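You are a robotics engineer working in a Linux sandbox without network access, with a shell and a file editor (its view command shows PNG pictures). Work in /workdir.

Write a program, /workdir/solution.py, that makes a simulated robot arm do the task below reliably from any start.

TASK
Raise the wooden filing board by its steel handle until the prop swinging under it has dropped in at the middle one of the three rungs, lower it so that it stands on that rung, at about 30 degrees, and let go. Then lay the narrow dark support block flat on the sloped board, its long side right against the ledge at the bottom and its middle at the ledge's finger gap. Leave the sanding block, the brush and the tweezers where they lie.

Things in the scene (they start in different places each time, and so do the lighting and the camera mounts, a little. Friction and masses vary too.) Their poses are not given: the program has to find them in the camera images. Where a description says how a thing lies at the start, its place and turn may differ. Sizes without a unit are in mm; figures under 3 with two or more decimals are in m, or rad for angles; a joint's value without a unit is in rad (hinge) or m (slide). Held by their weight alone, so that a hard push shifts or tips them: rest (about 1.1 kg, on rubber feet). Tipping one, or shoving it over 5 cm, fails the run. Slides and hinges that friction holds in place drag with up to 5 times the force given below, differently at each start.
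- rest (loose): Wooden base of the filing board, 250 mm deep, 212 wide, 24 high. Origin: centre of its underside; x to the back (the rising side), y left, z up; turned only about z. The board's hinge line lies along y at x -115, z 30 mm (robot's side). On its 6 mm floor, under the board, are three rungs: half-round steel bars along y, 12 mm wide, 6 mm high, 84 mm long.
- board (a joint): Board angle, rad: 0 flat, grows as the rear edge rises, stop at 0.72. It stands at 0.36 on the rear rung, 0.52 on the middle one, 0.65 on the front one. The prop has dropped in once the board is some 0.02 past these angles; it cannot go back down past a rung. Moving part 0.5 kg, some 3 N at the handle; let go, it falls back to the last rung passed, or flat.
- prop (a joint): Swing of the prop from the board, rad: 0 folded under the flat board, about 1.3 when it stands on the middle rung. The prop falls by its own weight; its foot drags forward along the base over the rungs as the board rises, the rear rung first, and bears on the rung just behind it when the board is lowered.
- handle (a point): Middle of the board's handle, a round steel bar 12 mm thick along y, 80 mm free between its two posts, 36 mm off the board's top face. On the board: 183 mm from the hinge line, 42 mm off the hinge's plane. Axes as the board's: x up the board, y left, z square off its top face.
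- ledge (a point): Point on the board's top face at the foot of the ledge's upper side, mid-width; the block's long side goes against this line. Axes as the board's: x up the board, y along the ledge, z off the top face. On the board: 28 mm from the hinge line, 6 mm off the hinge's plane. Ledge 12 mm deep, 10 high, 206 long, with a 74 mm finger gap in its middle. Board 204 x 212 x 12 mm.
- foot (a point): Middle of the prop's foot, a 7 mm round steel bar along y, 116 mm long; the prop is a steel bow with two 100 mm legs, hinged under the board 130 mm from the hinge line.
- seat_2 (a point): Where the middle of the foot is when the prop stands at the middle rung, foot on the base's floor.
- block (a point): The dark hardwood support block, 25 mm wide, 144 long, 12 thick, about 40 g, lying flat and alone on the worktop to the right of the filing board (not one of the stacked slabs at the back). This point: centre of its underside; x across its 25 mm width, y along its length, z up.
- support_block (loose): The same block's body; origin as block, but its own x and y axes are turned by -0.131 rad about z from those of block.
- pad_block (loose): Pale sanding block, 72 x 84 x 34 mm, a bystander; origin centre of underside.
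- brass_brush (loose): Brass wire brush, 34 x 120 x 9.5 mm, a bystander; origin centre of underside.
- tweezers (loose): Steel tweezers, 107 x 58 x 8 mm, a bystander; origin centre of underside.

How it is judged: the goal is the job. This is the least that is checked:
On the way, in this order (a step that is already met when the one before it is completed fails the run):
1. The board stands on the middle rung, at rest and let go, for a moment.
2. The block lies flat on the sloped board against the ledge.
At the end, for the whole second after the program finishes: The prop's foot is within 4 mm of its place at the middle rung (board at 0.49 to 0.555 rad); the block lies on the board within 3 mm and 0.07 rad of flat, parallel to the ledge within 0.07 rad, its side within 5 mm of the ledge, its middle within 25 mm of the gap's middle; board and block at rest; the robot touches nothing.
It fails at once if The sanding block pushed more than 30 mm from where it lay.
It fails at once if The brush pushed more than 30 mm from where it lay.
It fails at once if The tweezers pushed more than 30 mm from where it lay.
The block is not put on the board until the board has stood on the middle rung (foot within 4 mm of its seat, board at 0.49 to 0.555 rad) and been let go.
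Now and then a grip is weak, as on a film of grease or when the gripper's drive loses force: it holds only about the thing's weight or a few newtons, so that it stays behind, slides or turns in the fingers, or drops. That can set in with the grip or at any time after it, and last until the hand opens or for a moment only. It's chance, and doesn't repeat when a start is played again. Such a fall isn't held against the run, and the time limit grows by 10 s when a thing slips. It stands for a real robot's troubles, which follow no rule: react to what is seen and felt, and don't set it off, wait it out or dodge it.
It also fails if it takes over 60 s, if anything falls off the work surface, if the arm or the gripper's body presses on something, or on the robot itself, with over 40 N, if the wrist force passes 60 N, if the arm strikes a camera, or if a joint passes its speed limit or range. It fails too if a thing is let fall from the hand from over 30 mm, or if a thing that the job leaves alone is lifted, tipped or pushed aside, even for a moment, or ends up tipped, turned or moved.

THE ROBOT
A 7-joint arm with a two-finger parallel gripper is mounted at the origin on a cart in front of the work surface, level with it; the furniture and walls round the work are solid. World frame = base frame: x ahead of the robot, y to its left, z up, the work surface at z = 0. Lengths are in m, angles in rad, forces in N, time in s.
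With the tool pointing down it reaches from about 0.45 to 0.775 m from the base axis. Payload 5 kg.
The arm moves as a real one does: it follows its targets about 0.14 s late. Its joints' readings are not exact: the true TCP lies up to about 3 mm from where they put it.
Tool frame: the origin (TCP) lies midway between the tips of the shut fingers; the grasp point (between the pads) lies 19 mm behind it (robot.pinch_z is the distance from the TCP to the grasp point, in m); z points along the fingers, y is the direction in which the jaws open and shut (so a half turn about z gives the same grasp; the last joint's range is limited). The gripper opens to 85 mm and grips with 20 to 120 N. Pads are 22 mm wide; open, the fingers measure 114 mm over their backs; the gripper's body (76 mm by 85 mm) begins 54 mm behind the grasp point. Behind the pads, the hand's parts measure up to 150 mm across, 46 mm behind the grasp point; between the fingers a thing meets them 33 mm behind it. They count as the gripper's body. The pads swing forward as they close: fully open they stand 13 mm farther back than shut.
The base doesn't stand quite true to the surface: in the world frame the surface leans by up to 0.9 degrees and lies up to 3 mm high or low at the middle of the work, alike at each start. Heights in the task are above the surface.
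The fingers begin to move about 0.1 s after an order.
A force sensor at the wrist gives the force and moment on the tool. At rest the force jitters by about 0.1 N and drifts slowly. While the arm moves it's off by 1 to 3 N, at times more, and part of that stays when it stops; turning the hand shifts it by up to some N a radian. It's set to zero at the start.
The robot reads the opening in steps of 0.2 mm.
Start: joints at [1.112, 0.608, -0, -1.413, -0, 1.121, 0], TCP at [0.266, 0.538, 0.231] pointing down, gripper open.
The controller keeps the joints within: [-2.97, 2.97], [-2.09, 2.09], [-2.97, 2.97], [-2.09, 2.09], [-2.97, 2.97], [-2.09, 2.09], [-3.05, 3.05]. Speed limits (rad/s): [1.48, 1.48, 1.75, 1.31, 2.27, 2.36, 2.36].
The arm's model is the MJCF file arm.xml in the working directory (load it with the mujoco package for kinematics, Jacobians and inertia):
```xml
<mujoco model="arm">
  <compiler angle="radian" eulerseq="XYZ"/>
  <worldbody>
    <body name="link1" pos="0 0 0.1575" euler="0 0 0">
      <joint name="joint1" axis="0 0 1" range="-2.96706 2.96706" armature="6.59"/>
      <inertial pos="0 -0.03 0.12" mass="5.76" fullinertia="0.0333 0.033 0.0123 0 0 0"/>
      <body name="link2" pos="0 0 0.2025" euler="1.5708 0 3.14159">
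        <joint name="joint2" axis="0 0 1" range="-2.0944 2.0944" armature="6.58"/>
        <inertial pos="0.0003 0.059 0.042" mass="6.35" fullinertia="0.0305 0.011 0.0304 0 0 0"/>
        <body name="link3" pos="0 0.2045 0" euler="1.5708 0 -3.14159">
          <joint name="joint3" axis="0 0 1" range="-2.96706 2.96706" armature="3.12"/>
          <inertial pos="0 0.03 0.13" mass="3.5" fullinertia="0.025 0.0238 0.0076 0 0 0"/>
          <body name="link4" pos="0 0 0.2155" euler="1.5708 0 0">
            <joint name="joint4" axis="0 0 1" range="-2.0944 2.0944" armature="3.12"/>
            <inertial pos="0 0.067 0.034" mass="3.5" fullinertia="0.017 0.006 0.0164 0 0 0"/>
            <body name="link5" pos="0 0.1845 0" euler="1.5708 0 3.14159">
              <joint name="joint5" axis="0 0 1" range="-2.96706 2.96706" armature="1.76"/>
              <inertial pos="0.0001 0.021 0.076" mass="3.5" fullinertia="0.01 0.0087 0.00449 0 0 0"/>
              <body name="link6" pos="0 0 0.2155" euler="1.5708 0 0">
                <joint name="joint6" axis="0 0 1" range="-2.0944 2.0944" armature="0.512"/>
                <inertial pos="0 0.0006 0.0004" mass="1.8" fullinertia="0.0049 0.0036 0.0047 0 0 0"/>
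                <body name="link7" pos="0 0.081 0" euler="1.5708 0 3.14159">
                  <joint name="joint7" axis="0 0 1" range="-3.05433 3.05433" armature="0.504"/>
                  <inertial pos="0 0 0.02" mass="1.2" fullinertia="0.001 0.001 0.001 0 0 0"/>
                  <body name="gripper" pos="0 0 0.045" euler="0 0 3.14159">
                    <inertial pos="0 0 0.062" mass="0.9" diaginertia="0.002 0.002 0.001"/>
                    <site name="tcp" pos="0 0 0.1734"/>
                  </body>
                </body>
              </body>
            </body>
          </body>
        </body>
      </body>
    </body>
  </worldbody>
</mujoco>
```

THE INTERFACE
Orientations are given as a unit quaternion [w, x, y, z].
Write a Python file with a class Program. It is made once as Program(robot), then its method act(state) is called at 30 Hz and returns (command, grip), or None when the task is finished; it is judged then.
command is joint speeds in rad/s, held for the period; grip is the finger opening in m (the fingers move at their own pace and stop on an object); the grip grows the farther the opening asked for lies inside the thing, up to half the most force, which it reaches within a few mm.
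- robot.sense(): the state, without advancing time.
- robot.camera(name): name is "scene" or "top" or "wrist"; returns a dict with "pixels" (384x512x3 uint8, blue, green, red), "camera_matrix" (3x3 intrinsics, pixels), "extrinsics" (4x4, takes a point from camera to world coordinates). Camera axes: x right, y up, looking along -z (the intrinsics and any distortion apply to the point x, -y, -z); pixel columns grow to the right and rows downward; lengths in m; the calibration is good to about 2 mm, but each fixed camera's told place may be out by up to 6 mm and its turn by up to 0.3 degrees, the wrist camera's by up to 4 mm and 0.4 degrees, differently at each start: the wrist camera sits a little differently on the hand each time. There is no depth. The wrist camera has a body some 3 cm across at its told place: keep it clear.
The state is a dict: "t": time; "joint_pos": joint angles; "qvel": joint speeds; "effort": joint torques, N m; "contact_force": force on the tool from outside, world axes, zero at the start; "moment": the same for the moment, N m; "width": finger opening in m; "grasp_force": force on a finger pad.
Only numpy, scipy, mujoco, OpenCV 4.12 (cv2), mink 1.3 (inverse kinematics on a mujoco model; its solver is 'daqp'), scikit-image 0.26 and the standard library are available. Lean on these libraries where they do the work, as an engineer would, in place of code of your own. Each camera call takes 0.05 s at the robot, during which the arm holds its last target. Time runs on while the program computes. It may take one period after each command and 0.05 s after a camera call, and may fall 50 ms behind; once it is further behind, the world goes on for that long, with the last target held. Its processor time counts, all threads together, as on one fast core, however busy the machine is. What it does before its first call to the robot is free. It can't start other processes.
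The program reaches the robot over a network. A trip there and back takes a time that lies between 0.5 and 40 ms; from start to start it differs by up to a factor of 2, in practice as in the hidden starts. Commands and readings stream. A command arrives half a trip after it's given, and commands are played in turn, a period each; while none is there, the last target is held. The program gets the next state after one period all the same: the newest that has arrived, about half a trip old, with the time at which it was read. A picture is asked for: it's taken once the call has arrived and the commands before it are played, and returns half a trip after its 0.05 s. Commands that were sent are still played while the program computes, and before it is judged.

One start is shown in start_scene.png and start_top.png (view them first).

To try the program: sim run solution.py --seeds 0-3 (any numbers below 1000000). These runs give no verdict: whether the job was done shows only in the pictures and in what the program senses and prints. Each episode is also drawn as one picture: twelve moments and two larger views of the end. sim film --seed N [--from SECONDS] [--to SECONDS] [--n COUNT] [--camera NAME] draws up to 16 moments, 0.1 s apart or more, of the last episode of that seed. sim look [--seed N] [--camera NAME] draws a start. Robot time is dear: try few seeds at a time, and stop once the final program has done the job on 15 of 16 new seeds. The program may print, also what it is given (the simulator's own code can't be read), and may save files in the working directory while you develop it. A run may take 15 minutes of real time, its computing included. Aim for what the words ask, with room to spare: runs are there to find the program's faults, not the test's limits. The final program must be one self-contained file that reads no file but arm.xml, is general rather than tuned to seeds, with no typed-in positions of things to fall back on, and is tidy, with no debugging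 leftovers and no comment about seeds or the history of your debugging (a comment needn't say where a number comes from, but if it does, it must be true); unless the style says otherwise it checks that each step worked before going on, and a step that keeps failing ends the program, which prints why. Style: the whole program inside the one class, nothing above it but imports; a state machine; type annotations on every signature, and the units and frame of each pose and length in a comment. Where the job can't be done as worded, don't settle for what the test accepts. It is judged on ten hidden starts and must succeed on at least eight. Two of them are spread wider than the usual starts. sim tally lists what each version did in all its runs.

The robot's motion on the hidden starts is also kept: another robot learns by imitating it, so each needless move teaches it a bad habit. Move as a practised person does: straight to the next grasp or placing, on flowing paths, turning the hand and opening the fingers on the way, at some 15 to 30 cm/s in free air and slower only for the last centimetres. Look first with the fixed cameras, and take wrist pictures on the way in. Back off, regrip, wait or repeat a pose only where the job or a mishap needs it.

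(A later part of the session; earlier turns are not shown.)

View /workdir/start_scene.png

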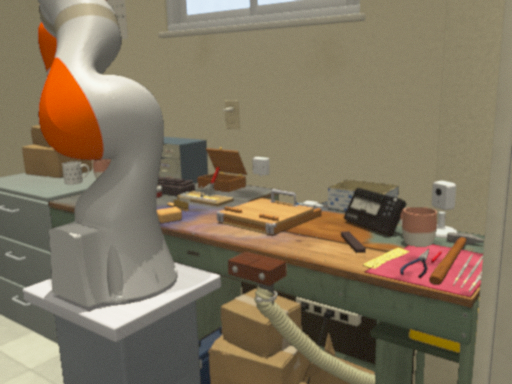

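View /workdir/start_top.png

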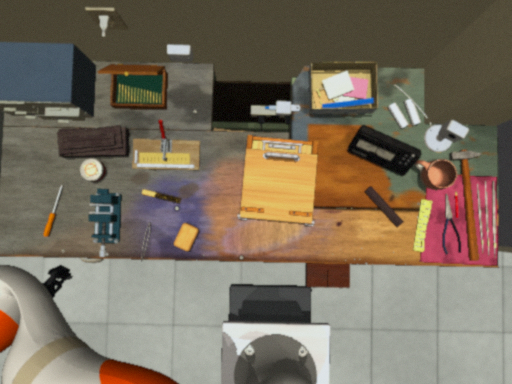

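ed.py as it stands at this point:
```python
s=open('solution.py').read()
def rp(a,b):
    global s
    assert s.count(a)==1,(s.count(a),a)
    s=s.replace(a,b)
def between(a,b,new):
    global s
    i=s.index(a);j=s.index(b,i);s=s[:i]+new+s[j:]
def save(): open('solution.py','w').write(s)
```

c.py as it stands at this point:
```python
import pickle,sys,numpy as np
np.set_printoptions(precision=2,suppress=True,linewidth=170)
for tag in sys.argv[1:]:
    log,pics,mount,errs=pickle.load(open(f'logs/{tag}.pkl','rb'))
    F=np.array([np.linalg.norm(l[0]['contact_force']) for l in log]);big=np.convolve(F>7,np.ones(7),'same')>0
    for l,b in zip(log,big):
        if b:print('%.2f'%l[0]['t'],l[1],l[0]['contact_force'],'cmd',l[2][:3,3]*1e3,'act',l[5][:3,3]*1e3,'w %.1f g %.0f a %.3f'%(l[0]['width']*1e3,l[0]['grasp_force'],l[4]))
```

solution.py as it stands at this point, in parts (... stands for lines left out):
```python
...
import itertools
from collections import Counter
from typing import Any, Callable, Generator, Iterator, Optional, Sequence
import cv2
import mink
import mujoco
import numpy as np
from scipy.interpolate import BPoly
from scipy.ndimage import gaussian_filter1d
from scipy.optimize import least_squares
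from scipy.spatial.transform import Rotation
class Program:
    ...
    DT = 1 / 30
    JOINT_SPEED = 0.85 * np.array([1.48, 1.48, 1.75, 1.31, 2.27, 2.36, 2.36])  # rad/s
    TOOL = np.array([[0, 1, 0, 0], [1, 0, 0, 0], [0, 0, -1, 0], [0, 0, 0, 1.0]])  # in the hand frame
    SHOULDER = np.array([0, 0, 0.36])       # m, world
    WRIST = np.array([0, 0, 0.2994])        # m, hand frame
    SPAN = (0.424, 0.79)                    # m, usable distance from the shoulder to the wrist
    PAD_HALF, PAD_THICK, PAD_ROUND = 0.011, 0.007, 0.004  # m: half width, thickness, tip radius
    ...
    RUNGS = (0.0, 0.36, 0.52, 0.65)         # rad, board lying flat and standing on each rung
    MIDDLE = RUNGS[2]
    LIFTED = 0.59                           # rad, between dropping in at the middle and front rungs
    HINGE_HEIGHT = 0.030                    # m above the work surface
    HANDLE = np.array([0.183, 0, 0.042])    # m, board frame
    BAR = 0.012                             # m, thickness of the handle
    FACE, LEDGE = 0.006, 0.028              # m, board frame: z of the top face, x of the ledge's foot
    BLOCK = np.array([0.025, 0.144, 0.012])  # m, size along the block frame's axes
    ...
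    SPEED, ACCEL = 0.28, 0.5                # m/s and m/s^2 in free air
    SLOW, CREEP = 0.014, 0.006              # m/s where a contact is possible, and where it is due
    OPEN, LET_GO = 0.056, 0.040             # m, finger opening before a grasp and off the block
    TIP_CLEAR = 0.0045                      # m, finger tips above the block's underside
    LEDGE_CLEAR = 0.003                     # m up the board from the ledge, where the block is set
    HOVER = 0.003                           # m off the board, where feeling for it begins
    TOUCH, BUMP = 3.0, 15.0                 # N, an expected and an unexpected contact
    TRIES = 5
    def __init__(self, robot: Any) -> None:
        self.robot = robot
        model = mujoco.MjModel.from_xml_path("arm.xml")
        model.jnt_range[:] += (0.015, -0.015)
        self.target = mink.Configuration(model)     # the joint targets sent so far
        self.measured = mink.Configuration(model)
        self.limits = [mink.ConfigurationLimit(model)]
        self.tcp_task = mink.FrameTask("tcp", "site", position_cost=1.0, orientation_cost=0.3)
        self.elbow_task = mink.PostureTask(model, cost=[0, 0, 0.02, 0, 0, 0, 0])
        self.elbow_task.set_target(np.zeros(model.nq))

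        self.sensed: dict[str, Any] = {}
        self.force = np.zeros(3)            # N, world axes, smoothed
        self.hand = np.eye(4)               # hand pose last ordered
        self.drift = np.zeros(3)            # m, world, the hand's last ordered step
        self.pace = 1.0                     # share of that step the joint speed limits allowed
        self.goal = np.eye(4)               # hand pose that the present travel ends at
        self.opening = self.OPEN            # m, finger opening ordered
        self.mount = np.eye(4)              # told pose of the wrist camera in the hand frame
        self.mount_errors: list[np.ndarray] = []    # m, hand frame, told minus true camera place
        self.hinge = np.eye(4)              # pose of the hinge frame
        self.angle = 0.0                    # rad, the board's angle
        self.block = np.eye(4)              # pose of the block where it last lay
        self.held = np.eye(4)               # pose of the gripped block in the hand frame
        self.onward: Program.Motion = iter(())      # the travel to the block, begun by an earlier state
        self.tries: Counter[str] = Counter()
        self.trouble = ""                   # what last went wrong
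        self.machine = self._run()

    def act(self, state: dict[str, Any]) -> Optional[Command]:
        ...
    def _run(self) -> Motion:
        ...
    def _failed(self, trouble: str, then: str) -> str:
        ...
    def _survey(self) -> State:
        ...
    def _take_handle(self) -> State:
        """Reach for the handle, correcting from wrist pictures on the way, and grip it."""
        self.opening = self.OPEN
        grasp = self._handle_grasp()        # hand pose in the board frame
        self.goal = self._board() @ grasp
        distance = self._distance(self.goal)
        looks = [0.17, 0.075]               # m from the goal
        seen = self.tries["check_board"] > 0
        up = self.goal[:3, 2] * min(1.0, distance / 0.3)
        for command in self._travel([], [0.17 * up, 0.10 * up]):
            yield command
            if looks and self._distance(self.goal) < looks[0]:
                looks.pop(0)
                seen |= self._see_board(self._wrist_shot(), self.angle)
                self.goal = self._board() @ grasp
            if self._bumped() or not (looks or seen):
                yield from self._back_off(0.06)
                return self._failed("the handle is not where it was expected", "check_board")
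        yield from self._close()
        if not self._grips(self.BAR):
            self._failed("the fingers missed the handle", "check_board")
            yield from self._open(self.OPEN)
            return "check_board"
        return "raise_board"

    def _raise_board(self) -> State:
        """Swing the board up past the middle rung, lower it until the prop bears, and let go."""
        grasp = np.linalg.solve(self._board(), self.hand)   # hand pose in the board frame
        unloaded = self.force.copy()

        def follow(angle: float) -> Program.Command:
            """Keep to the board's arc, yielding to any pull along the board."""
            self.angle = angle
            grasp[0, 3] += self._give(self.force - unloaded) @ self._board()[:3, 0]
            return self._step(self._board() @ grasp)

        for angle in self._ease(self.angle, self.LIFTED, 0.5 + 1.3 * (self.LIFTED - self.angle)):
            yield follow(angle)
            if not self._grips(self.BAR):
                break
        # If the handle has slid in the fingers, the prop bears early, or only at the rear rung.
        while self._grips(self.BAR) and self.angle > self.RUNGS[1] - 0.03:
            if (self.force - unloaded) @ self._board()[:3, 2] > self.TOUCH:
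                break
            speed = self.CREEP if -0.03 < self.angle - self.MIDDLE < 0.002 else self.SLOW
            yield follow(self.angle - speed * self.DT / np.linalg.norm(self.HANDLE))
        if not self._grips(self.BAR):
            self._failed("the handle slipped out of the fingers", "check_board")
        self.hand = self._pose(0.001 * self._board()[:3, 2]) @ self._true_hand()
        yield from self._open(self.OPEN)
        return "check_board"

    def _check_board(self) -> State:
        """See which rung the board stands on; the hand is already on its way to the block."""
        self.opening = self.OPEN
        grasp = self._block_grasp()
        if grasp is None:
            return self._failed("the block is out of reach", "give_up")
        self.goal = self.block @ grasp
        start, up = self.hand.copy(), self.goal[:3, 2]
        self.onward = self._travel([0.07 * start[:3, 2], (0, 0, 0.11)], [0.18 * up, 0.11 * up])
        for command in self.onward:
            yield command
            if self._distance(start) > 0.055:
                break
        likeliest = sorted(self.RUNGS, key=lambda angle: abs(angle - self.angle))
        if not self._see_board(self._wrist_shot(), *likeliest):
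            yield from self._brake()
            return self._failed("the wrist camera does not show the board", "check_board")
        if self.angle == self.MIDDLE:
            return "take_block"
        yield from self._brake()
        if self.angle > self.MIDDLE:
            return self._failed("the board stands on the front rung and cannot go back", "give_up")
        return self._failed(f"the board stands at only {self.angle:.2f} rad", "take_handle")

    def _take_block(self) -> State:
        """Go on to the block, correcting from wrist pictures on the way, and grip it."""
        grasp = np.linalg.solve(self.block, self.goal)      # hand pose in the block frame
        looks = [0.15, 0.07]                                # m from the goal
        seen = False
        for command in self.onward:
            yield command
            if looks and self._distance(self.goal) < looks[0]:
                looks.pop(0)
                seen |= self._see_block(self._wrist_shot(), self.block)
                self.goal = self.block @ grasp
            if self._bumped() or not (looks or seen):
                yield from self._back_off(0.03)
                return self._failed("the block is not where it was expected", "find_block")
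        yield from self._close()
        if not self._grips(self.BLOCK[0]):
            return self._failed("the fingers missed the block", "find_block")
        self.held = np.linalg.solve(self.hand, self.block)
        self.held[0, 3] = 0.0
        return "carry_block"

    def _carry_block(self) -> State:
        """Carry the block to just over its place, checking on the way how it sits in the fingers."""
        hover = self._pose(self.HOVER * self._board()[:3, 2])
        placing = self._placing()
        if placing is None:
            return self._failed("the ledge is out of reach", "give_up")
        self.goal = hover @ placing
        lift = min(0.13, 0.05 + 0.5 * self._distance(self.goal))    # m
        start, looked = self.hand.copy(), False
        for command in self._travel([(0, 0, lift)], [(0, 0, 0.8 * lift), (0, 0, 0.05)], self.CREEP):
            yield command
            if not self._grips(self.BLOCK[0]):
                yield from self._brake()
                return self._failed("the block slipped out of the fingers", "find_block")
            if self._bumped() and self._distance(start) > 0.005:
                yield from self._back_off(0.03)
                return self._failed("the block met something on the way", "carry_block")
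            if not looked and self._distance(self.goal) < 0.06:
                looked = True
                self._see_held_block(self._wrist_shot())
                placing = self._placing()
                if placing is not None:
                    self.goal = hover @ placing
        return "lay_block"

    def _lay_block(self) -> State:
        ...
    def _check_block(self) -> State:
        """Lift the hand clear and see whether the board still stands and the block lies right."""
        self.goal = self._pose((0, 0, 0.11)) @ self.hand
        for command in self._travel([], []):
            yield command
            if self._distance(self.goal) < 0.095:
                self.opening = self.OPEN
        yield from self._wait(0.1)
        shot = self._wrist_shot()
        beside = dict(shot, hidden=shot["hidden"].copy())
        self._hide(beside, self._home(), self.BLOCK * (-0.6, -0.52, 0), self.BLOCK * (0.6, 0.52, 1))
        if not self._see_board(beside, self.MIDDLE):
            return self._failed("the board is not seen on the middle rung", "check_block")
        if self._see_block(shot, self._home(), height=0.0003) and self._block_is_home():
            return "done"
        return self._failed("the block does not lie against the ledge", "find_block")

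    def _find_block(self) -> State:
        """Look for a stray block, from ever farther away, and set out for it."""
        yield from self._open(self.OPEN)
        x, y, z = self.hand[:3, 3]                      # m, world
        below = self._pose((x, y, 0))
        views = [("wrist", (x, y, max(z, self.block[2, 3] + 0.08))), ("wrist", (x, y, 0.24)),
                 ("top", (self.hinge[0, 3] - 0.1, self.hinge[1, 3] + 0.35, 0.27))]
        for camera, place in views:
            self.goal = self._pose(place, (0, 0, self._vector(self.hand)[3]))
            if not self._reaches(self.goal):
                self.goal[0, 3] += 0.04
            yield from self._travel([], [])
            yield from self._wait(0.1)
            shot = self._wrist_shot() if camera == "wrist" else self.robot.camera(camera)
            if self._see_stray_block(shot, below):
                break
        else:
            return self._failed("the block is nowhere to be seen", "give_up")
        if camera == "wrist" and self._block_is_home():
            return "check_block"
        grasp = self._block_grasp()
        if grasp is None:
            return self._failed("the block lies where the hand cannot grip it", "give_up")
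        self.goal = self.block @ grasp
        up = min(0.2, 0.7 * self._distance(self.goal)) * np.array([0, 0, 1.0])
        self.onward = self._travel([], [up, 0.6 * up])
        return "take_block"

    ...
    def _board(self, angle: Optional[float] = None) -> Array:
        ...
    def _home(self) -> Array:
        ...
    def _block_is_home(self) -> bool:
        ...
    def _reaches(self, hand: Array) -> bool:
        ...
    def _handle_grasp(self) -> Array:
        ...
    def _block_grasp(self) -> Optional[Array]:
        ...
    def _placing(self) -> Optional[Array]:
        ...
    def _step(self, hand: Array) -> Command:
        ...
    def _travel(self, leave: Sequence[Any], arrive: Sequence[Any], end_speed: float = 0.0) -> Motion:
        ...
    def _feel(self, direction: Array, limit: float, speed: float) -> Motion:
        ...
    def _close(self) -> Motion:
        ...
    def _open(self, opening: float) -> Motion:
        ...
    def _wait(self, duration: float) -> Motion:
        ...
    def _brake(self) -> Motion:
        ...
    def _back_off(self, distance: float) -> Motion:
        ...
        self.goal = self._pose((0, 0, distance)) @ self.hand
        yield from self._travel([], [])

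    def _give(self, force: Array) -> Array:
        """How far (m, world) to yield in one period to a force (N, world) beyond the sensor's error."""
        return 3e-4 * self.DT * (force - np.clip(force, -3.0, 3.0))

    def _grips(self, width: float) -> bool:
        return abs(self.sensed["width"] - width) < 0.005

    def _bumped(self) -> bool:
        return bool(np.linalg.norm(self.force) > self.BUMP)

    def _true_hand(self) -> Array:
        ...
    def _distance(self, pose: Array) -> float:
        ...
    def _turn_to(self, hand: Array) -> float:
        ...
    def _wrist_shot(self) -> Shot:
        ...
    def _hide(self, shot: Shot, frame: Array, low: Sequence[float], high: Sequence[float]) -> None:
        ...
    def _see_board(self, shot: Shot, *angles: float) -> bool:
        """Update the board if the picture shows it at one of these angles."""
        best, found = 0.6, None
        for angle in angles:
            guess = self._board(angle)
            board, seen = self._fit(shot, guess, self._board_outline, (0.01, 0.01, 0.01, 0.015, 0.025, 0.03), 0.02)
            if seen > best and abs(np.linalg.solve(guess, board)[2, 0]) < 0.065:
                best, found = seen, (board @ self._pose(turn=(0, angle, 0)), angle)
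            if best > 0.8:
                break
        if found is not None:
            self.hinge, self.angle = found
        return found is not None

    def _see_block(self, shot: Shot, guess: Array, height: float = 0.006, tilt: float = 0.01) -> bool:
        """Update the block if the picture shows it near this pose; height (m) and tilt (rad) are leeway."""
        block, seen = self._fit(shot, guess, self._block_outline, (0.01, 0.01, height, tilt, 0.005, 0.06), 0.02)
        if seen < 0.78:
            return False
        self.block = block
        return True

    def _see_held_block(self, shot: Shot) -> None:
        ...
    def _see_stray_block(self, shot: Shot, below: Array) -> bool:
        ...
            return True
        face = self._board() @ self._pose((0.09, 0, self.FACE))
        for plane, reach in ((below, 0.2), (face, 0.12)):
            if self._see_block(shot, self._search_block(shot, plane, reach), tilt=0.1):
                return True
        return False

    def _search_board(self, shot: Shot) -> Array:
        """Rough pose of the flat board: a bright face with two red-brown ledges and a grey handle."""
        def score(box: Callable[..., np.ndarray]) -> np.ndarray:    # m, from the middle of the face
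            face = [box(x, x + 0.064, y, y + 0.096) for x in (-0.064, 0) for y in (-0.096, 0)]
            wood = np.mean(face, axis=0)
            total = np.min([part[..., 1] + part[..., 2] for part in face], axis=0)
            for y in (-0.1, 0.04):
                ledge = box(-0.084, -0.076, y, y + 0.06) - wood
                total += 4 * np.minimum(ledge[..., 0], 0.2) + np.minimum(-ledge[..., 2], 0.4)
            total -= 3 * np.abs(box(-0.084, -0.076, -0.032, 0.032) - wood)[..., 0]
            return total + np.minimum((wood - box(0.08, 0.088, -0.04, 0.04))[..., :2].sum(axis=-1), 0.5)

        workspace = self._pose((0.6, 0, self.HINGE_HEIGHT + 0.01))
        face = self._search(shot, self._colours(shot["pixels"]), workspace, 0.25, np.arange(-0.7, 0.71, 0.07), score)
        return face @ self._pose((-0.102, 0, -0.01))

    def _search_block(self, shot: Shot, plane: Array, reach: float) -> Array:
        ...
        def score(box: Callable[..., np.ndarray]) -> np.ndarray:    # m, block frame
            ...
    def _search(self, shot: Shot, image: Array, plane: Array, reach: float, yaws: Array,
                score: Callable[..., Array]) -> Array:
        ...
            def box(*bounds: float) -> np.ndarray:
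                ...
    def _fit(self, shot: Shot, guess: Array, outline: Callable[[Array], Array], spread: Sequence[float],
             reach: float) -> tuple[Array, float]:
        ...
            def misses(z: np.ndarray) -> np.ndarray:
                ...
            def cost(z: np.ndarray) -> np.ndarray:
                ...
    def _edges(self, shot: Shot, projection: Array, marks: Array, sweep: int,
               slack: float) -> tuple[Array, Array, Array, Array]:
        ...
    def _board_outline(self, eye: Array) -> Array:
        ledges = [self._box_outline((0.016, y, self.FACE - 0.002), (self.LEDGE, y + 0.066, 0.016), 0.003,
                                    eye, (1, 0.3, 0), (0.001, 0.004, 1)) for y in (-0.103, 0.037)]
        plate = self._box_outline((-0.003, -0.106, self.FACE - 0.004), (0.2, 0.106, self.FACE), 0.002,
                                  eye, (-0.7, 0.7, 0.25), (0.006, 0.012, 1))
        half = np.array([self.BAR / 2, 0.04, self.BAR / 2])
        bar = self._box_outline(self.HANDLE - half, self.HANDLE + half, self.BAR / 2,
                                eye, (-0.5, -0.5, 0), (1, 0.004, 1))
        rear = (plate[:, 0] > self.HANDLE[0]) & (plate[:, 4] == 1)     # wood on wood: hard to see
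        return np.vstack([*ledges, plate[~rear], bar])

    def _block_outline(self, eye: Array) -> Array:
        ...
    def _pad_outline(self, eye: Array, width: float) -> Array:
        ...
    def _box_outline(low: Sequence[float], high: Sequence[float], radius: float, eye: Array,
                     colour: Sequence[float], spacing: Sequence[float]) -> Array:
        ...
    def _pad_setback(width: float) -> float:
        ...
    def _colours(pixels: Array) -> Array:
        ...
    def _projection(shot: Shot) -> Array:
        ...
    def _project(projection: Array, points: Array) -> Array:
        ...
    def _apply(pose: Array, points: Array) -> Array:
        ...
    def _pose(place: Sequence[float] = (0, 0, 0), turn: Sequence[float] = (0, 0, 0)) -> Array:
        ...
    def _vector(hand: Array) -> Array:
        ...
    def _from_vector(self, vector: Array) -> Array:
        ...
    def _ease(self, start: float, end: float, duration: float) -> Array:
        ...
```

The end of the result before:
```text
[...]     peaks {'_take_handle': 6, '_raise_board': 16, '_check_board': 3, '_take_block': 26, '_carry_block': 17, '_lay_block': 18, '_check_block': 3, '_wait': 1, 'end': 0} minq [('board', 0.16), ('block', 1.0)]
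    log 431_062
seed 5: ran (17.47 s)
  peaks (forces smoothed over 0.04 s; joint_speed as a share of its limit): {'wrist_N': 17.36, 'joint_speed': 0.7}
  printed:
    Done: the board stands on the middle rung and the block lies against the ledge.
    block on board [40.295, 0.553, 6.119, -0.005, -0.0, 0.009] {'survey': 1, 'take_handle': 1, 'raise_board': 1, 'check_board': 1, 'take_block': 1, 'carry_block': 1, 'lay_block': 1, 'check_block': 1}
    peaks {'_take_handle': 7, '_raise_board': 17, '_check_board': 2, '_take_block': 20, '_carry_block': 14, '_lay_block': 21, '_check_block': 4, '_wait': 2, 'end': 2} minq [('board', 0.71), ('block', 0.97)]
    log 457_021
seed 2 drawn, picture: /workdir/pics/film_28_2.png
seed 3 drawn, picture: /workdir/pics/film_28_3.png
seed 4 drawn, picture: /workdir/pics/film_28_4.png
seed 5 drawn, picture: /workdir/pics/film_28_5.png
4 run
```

```bash
cd /workdir; python3 - <<'E'
from ed import *
rp("        rear = (plate[:, 0] > self.HANDLE[0]) & (plate[:, 4] == 1)     # wood on wood: hard to see\n        return np.vstack([*ledges, plate[~rear], bar])","        return np.vstack([*ledges, plate, bar])")
rp("if best > 0.8:","if best > 0.7:")
rp("""        likeliest = sorted(self.RUNGS, key=lambda angle: abs(angle - self.angle))
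        if not self._see_board(self._wrist_shot(), *likeliest):
""","""        shot = self._wrist_shot()
        below_hand = [a for a in self.RUNGS if self._apply(self._board(a), self.HANDLE)[2] < shot["hand"][2, 3]]
        if not self._see_board(shot, *sorted(below_hand, key=lambda a: abs(a - self.angle))):
""")
save()
E
cat > tam.py <<'E'

_Dbg=Program
class Program(_Dbg):
    PLAN=__PLAN__
    def tamper(s,c):
        if not hasattr(s,'todo'): s.todo=list(s.PLAN);s.t0=None;s.last='';s.until=-1
        t=s.sensed['t']
        if s.cur!=s.last: s.t0=t;s.last=s.cur
        if s.todo and s.cur==s.todo[0][0] and t-s.t0>s.todo[0][1]:
            _,_,s.w,d=s.todo.pop(0);s.until=t+d;print('tamper',round(t,2),_show(s._true_hand()))
        if t<s.until and s.opening==0: return c[0],s.w
        return c
E
mk(){ cat solution.py dbg.py > $1; sed "s/__PLAN__/$2/" tam.py >> $1; }
mk t1.py "[('_raise_board',0.25,0.0125,0.7),('_carry_block',0.0,0.0255,0.6)]"
mk t2.py "[('_raise_board',0.85,0.0125,0.5),('_carry_block',1.9,0.0258,0.5)]"
sim run t1.py --seeds 6; sim run t2.py --seeds 7
```

```text
seed 6: ran (21.6 s)
  peaks (forces smoothed over 0.04 s; joint_speed as a share of its limit): {'wrist_N': 28.4, 'joint_speed': 0.65}
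  printed:
    tamper 4.26 [594.445, 28.664, 54.16, -0.054, 0.262, 0.001]
    tamper 9.6 [401.339, -272.819, 2.599, 0.29, 0.001, 0.005]
    10.5 s: the block slipped out of the fingers
    Done: the board stands on the middle rung and the block lies against the ledge.
    block on board [40.83, 0.718, 6.104, 0.003, 0.0, -0.009] {'survey': 1, 'take_handle': 1, 'raise_board': 1, 'check_board': 1, 'take_block': 2, 'carry_block': 2, 'find_block': 1, 'lay_block': 1, 'check_block': 1}
    peaks {'_take_handle': 6, '_raise_board': 34, '_check_board': 4, '_take_block': 21, '_carry_block': 16, '_find_block': 4, '_lay_block': 21, '_check_block': 7, '_wait': 1, 'end': 1} minq [('board', 0.84), ('block', 0.0)]
    log 419_034
seed 6 drawn, picture: /workdir/pics/film_29_6.png
1 run
seed 7: stopped at 12.73 s: the force at the wrist passed 60 N (12.73 s)
  peaks (forces smoothed over 0.04 s; joint_speed as a share of its limit): {'wrist_N': 62.74, 'joint_speed': 0.65}
  printed:
    tamper 4.78 [592.881, 77.217, 110.945, -0.113, -0.072, -0.0]
    tamper 11.86 [472.929, 11.038, 129.732, -0.337, -0.145, 0.001]
    12.7 s: the block slipped out of the fingers
seed 7 drawn, picture: /workdir/pics/film_30_7.png
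1 run
```

```bash
cd /workdir; sim film --seed 7 --from 11.8 --to 12.73 --n 10 --camera wrist; python3 rep.py 419_034; python3 c.py 419_034 | grep raise
```

View /workdir/pics/f.png

```text
picture: /workdir/pics/part_1_7.png
mount [[0.1, -0.5, 3.6], [0.1, -0.2, 4.0], [0.1, -0.3, 3.8], [0.1, -0.1, 3.9], [0.1, -0.2, 3.9]]
 0.00               _board_outline  0.95 [419.651  34.743  30.048  -0.046   0.      0.   ] d [-0.337  2.044  0.048  0.024  0.     0.   ]
 0.00               _block_outline  0.99 [ 403.562 -277.485   -0.035    0.292    0.       0.   ] d [ 1.046 -5.243 -0.035  0.022  0.     0.   ]
 2.40 _take_handle  _board_outline  0.91 [414.997  37.715  32.607  -0.055   0.041   0.006] d [-4.786  2.755  2.558 -0.01   0.041  0.006]
 2.92 _take_handle  _board_outline  0.84 [416.006  38.336  32.733  -0.054   0.03    0.001] d [ 0.967  0.677  0.162  0.002 -0.011 -0.005]
 7.09 _check_board  _board_outline  0.93 [416.086  39.081  31.241  -0.056   0.022   0.007] d [-0.668  0.747 -1.336 -0.005 -0.008  0.004]
 8.21 _take_block   _block_outline  1.00 [ 400.538 -273.113   -3.747    0.29     0.      -0.   ] d [-1.64   5.056 -3.712 -0.001  0.    -0.   ]
 8.62 _take_block   _block_outline  1.00 [ 401.222 -272.717   -2.17     0.29     0.001    0.005] d [ 0.768  0.183  1.577 -0.001  0.001  0.006]
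11.23 _find_block   _block_outline  0.00 [ 401.222 -272.717   -2.17     0.29     0.001    0.005] d [-0.  0.  0.  0.  0. -0.]
11.23 _find_block   _block_outline  0.48 [561.667 -71.865  -0.53    1.595  -0.002  -0.035] d [ 3.101  0.24  -0.53  -0.115 -0.002 -0.035]
11.23 _find_block   _block_outline  0.37 [525.132 -65.024  99.597   1.681   0.082  -0.497] d [ 9.895 -7.077 -0.183 -0.13  -0.    -0.005]
12.51 _find_block   _block_outline  1.00 [ 398.481 -274.748   -4.728    0.287    0.001    0.005] d [-3.204 -1.177 -2.555 -0.002  0.    -0.   ]
13.56 _take_block   _block_outline  1.00 [ 400.471 -272.881   -2.437    0.289    0.001    0.004] d [ 2.435  1.238  2.288  0.002 -0.    -0.001]
13.93 _take_block   _block_outline  1.00 [ 400.96  -272.692   -2.098    0.29     0.001    0.007] d [0.522 0.043 0.34  0.    0.    0.003]
16.58 _carry_block  _block_outline  1.00 [445.532  14.887 113.2    -0.031  -0.073   0.014] d [ 0.08  -0.106  0.254  0.001  0.     0.007]
19.99 _check_block  _board_outline  0.99 [415.712  37.331  29.251  -0.057   0.022   0.004] d [-1.187 -1.783 -1.605  0.002  0.    -0.004]
19.99 _check_block  _block_outline  1.00 [448.65   36.086  54.118  -0.055  -0.498  -0.007] d [ 0.33   0.718  0.104  0.003  0.    -0.009]
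6.06 _raise_board [ 1.09 -2.21  0.48] cmd [560.99  30.4  138.94] act [559.64  30.29 141.08] w 9.8 g 59 a 0.528
6.09 _raise_board [ 0.82 -2.59  1.24] cmd [561.26  30.38 138.58] act [559.92  30.29 140.72] w 9.8 g 59 a 0.525
6.12 _raise_board [-0.02 -2.35  2.67] cmd [561.52  30.37 138.21] act [560.19  30.27 140.37] w 9.8 g 59 a 0.523
6.16 _raise_board [-5.56 -1.81 12.4 ] cmd [559.95  30.29 140.93] act [560.42  30.27 140.05] w 9.8 g 60 a 0.523
6.19 _raise_board [-11.37  -1.74  21.5 ] cmd [559.95  30.29 140.93] act [560.62  30.26 139.78] w 9.8 g 61 a 0.523
6.22 _raise_board [-15.67  -1.85  29.95] cmd [559.95  30.29 140.93] act [560.81  30.26 139.54] w 9.8 g 62 a 0.523
6.26 _raise_board [-12.73  -0.9   25.91] cmd [559.95  30.29 140.93] act [560.86  30.24 139.59] w 9.8 g 62 a 0.523
6.29 _raise_board [-7.6  -0.78 11.44] cmd [559.95  30.29 140.93] act [560.71  30.28 139.95] w 10.5 g 38 a 0.523
6.33 _raise_board [-1.08  0.58 -0.08] cmd [559.95  30.29 140.93] act [560.45  30.31 140.19] w 14.8 g 0 a 0.523
6.36 _raise_board [-0.68  0.58  0.19] cmd [559.95  30.29 140.93] act [560.29  30.32 140.41] w 19.5 g 0 a 0.523
6.39 _raise_board [-0.91  0.36  0.26] cmd [559.95  30.29 140.93] act [560.16  30.31 140.59] w 24.4 g 0 a 0.523
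```

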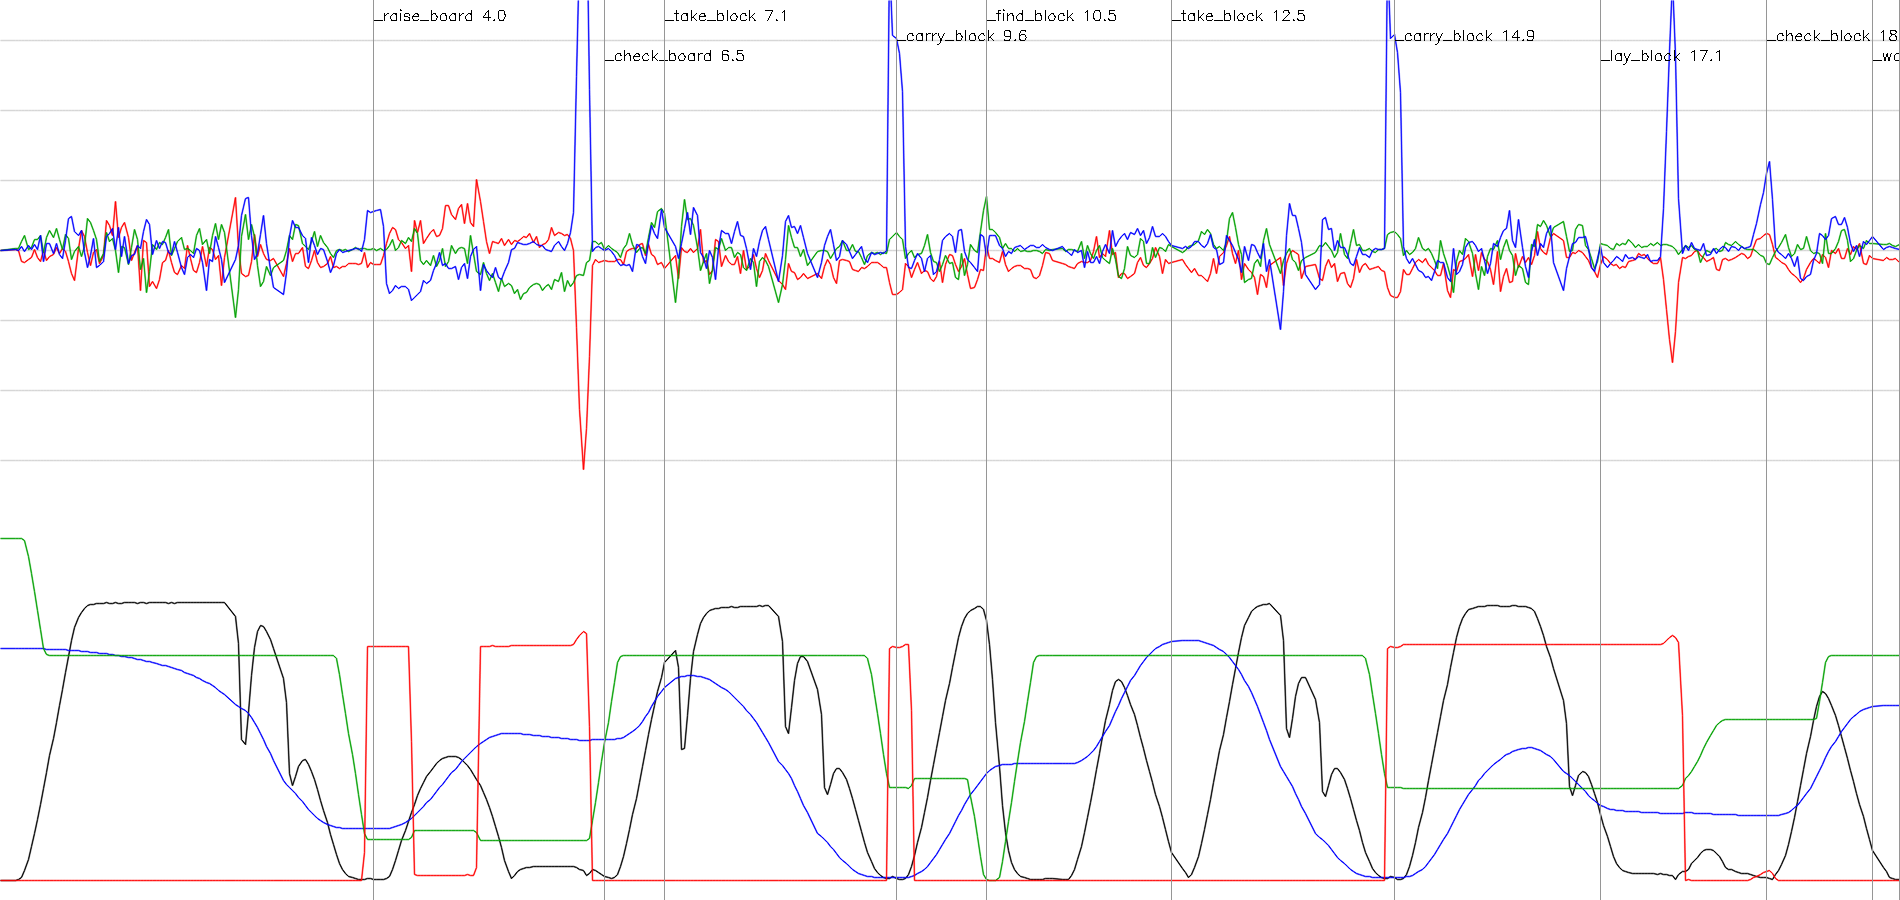

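View /workdir/pics/part_1_7.png

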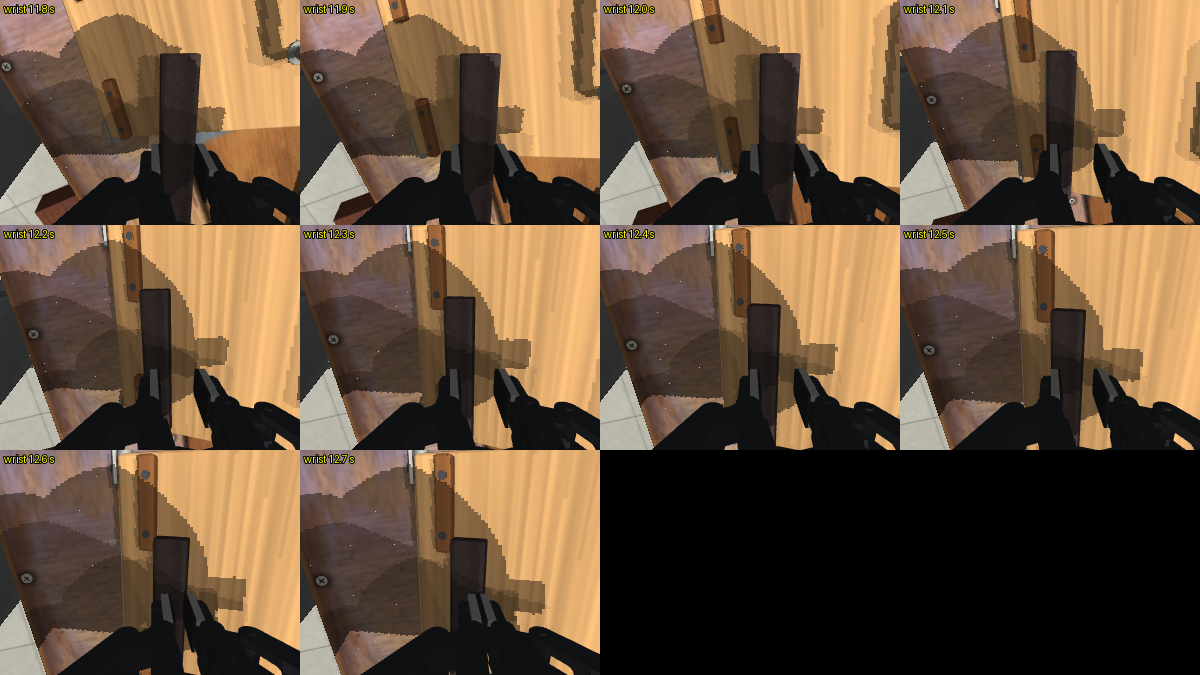

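```bash
cd /workdir; python3 - <<'E'
from ed import *
between("        start, looked = self.hand.copy(), False","        return \"lay_block\"",'''        start, looks, looked_at = self.hand.copy(), [0.06], -np.inf     # pose; m from the goal; s
        for command in self._travel([(0, 0, lift)], [(0, 0, 0.8 * lift), (0, 0, 0.05)], self.CREEP):
            yield command
            lost, limp = not self._grips(self.BLOCK[0]), self.sensed["grasp_force"] < self.LIMP
            due = self._look_is_due(looks)
            if not lost and (due or (limp and self.sensed["t"] > looked_at + 0.3)):
                looked_at = self.sensed["t"]
                lost = not self._see_held_block(self._wrist_shot()) and limp
                placing = self._placing()
                if placing is not None:
                    self.goal = hover @ placing
            if lost:
                self.block = self._true_hand() @ self.held
                yield from self._brake() if looks else self._back_off(0.02)
                return self._failed("the block slipped out of the fingers", "find_block")
            if self._bumped() and self._distance(start) > 0.005:
                yield from self._back_off(0.03)
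                return self._failed("the block met something on the way", "carry_block")
''')
rp("    TRIES = 5","    LIMP = 10.0                             # N on a pad, below which a grip is not trusted\n    TRIES = 5")
rp("""        looks = [0.17, 0.075]               # m from the goal
""","""        looks = [d for d in (0.17, 0.075) if d < distance]      # m from the goal
""")
rp("""            if looks and self._distance(self.goal) < looks[0]:
                looks.pop(0)
                seen |= self._see_board""","""            if self._look_is_due(looks):
                seen |= self._see_board""")
rp("""            if looks and self._distance(self.goal) < looks[0]:
                looks.pop(0)
                seen |= self._see_block""","""            if self._look_is_due(looks):
                seen |= self._see_block""")
rp("looks = [0.15, 0.07]                                # m from the goal","looks = [0.15, 0.07] if self._distance(self.goal) > 0.17 else [0.07]    # m from the goal")
rp("    def _grips(self, width: float) -> bool:\n        return abs(self.sensed[\"width\"] - width) < 0.005",'''    def _look_is_due(self, looks: list[float]) -> bool:
        """Whether the hand has come within the next of these distances (m) of its goal; uses it up."""
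        due = bool(looks) and self._distance(self.goal) < looks[0]
        if due:
            looks.pop(0)
        return due

    def _grips(self, width: float) -> bool:
        """Whether the fingers have stopped on a thing of this width (m)."""
        return abs(self.sensed["width"] - width) < 0.0045''')
between("        yield from self._open(self.OPEN)\n        x, y, z","        for camera, place in views",'''        self.opening = self.OPEN
        x, y, z = self.block[:3, 3]                     # m, world: where it was last known to be
        views = [("wrist", (x, y, z + 0.1)), ("wrist", (x, y, 0.28)),
                 ("top", (self.hinge[0, 3] - 0.1, self.hinge[1, 3] + 0.35, 0.28))]
''')
rp("""            if not self._reaches(self.goal):
                self.goal[0, 3] += 0.04
            yield from self._travel([], [])
""","""            if np.hypot(*place[:2]) < self.SPAN[0]:
                self.goal[:2, 3] *= self.SPAN[0] / np.hypot(*place[:2])
            yield from self._travel([(0, 0, 0.5 * max(0.0, place[2] - self.hand[2, 3]))], [])
""")
rp("self._see_stray_block(shot, below)","self._see_stray_block(shot, self._pose((x, y, 0)))")
between("    def _see_block(","    def _search_board",'''    def _see_block(self, shot: Shot, guess: Array, height: float = 0.006) -> bool:
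        """Update the block if the picture shows it near this pose, trusted in height to this much (m)."""
        block, seen = self._fit(shot, guess, self._block_outline, (0.01, 0.01, height, 0.01, 0.005, 0.06), 0.02)
        if seen > 0.78:
            self.block = block
        return seen > 0.78

    def _see_held_block(self, shot: Shot) -> bool:
        """Update how the block sits in the fingers, where it can slide and turn between the pads."""
        for turn in (0.0, 0.25, -0.25, 0.5, -0.5):
            guess = shot["hand"] @ self._pose(turn=(turn, 0, 0)) @ self.held
            block, seen = self._fit(shot, guess, self._block_outline, (0.0005, 0.005, 0.003, 0.1, 0.005, 0.01), 0.012)
            held = np.linalg.solve(shot["hand"], block)
            pinched = np.linalg.solve(held, (0, 0, 0, 1))       # m, the TCP in the block frame
            if seen > 0.78 and abs(pinched[0]) < 0.002 and -0.01 < pinched[2] < self.BLOCK[2] + 0.003:
                self.held = held
                return True
        return False

    def _see_stray_block(self, shot: Shot, table: Array) -> bool:
        """Update the block if it is seen on the table around this pose or on the board, even leaning."""
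        planes = ((table, 0.22), (self._board() @ self._pose((0.09, 0, self.FACE)), 0.12))
        guesses = [(plane, self._search_block(shot, plane, reach)) for plane, reach in planes]
        for lean in (0.0, 0.15, -0.15, 0.35, -0.35):
            raised = self._pose((0, 0, self.BLOCK[1] / 2 * abs(np.sin(lean))), (lean, 0, 0))
            found = []
            for plane, guess in guesses:
                block, seen = self._fit(shot, guess @ raised, self._block_outline,
                                        (0.01, 0.01, 0.006, 0.05, 0.005, 0.06), 0.02)
                ends = self._apply(np.linalg.solve(plane, block), np.outer((-0.5, 0.5), self.BLOCK * (0, 1, 0)))
                if seen > 0.78 and abs(ends[:, 2].min()) < 0.013:   # its lower end rests on that plane
                    found.append((seen, block))
            if found:
                self.block = max(found, key=lambda f: f[0])[1]
                return True
        return False

''')
save()
E
python3 - <<'E'
s=open('/workdir/dbg.py').read()
s=s.replace("    def tamper","""    def _failed(s,a,b):
        if b!='give_up':_pk.dump((s.log,[],0,0),open('logs/last.pk','wb'))
        return super()._failed(a,b)
    def tamper""")
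open('/workdir/dbg.py','w').write(s)
E
cat > mk.sh <<'E'
cat solution.py dbg.py > $1; sed "s/__PLAN__/$2/" tam.py >> $1
E
sh mk.sh t1.py "[('_raise_board',0.4,0.0145,0.25),('_carry_block',0.9,0.027,0.1)]"
sh mk.sh t2.py "[('_raise_board',0.85,0.0145,0.25),('_carry_block',1.9,0.027,0.1)]"
sim run t1.py --seeds 8; sim run t2.py --seeds 7
```

```text
seed 8: ran (26.24 s, 0.31 s of it while the program computed)
  peaks (forces smoothed over 0.04 s; joint_speed as a share of its limit): {'wrist_N': 30.45, 'joint_speed': 0.74}
  printed:
    tamper 4.51 [652.007, 54.221, 60.099, 0.107, 0.213, 0.003]
    tamper 10.64 [506.402, -209.093, 94.447, 0.45, -0.071, 0.005]
    11.1 s: the block slipped out of the fingers
    Done: the board stands on the middle rung and the block lies against the ledge.
    block on board [40.039, 0.872, 6.064, -0.002, 0.0, -0.007] {'survey': 1, 'take_handle': 1, 'raise_board': 1, 'check_board': 1, 'take_block': 2, 'carry_block': 2, 'find_block': 1, 'lay_block': 1, 'check_block': 1}
    peaks {'_take_handle': 17, '_raise_board': 35, '_check_board': 4, '_take_block': 18, '_carry_block': 13, '_find_block': 5, '_lay_block': 20, '_check_block': 4, '_wait': 1, 'end': 1} minq [('board', 0.77), ('block', 0.27)]
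    log 477_033
seed 8 drawn, picture: /workdir/pics/film_31_8.png
1 run
seed 7: ran (20.63 s, 0.07 s of it while the program computed)
  peaks (forces smoothed over 0.04 s; joint_speed as a share of its limit): {'wrist_N': 30.43, 'joint_speed': 0.85}
  printed:
    tamper 4.85 [592.862, 77.182, 110.968, -0.113, -0.072, -0.0]
    tamper 11.76 [472.238, 11.114, 130.137, -0.337, -0.13, 0.004]
    12.6 s: the block slipped out of the fingers
    Done: the board stands on the middle rung and the block lies against the ledge.
    block on board [40.491, 0.975, 6.051, 0.001, -0.0, 0.0] {'survey': 1, 'take_handle': 1, 'raise_board': 1, 'check_board': 1, 'take_block': 2, 'carry_block': 2, 'find_block': 1, 'lay_block': 1, 'check_block': 1}
    peaks {'_take_handle': 4, '_raise_board': 35, '_check_board': 4, '_take_block': 15, '_carry_block': 10, '_find_block': 2, '_lay_block': 19, '_check_block': 9, '_wait': 1, 'end': 1} minq [('board', 0.66), ('block', 0.0)]
    log 437_096
seed 7 drawn, picture: /workdir/pics/film_32_7.png
1 run
```

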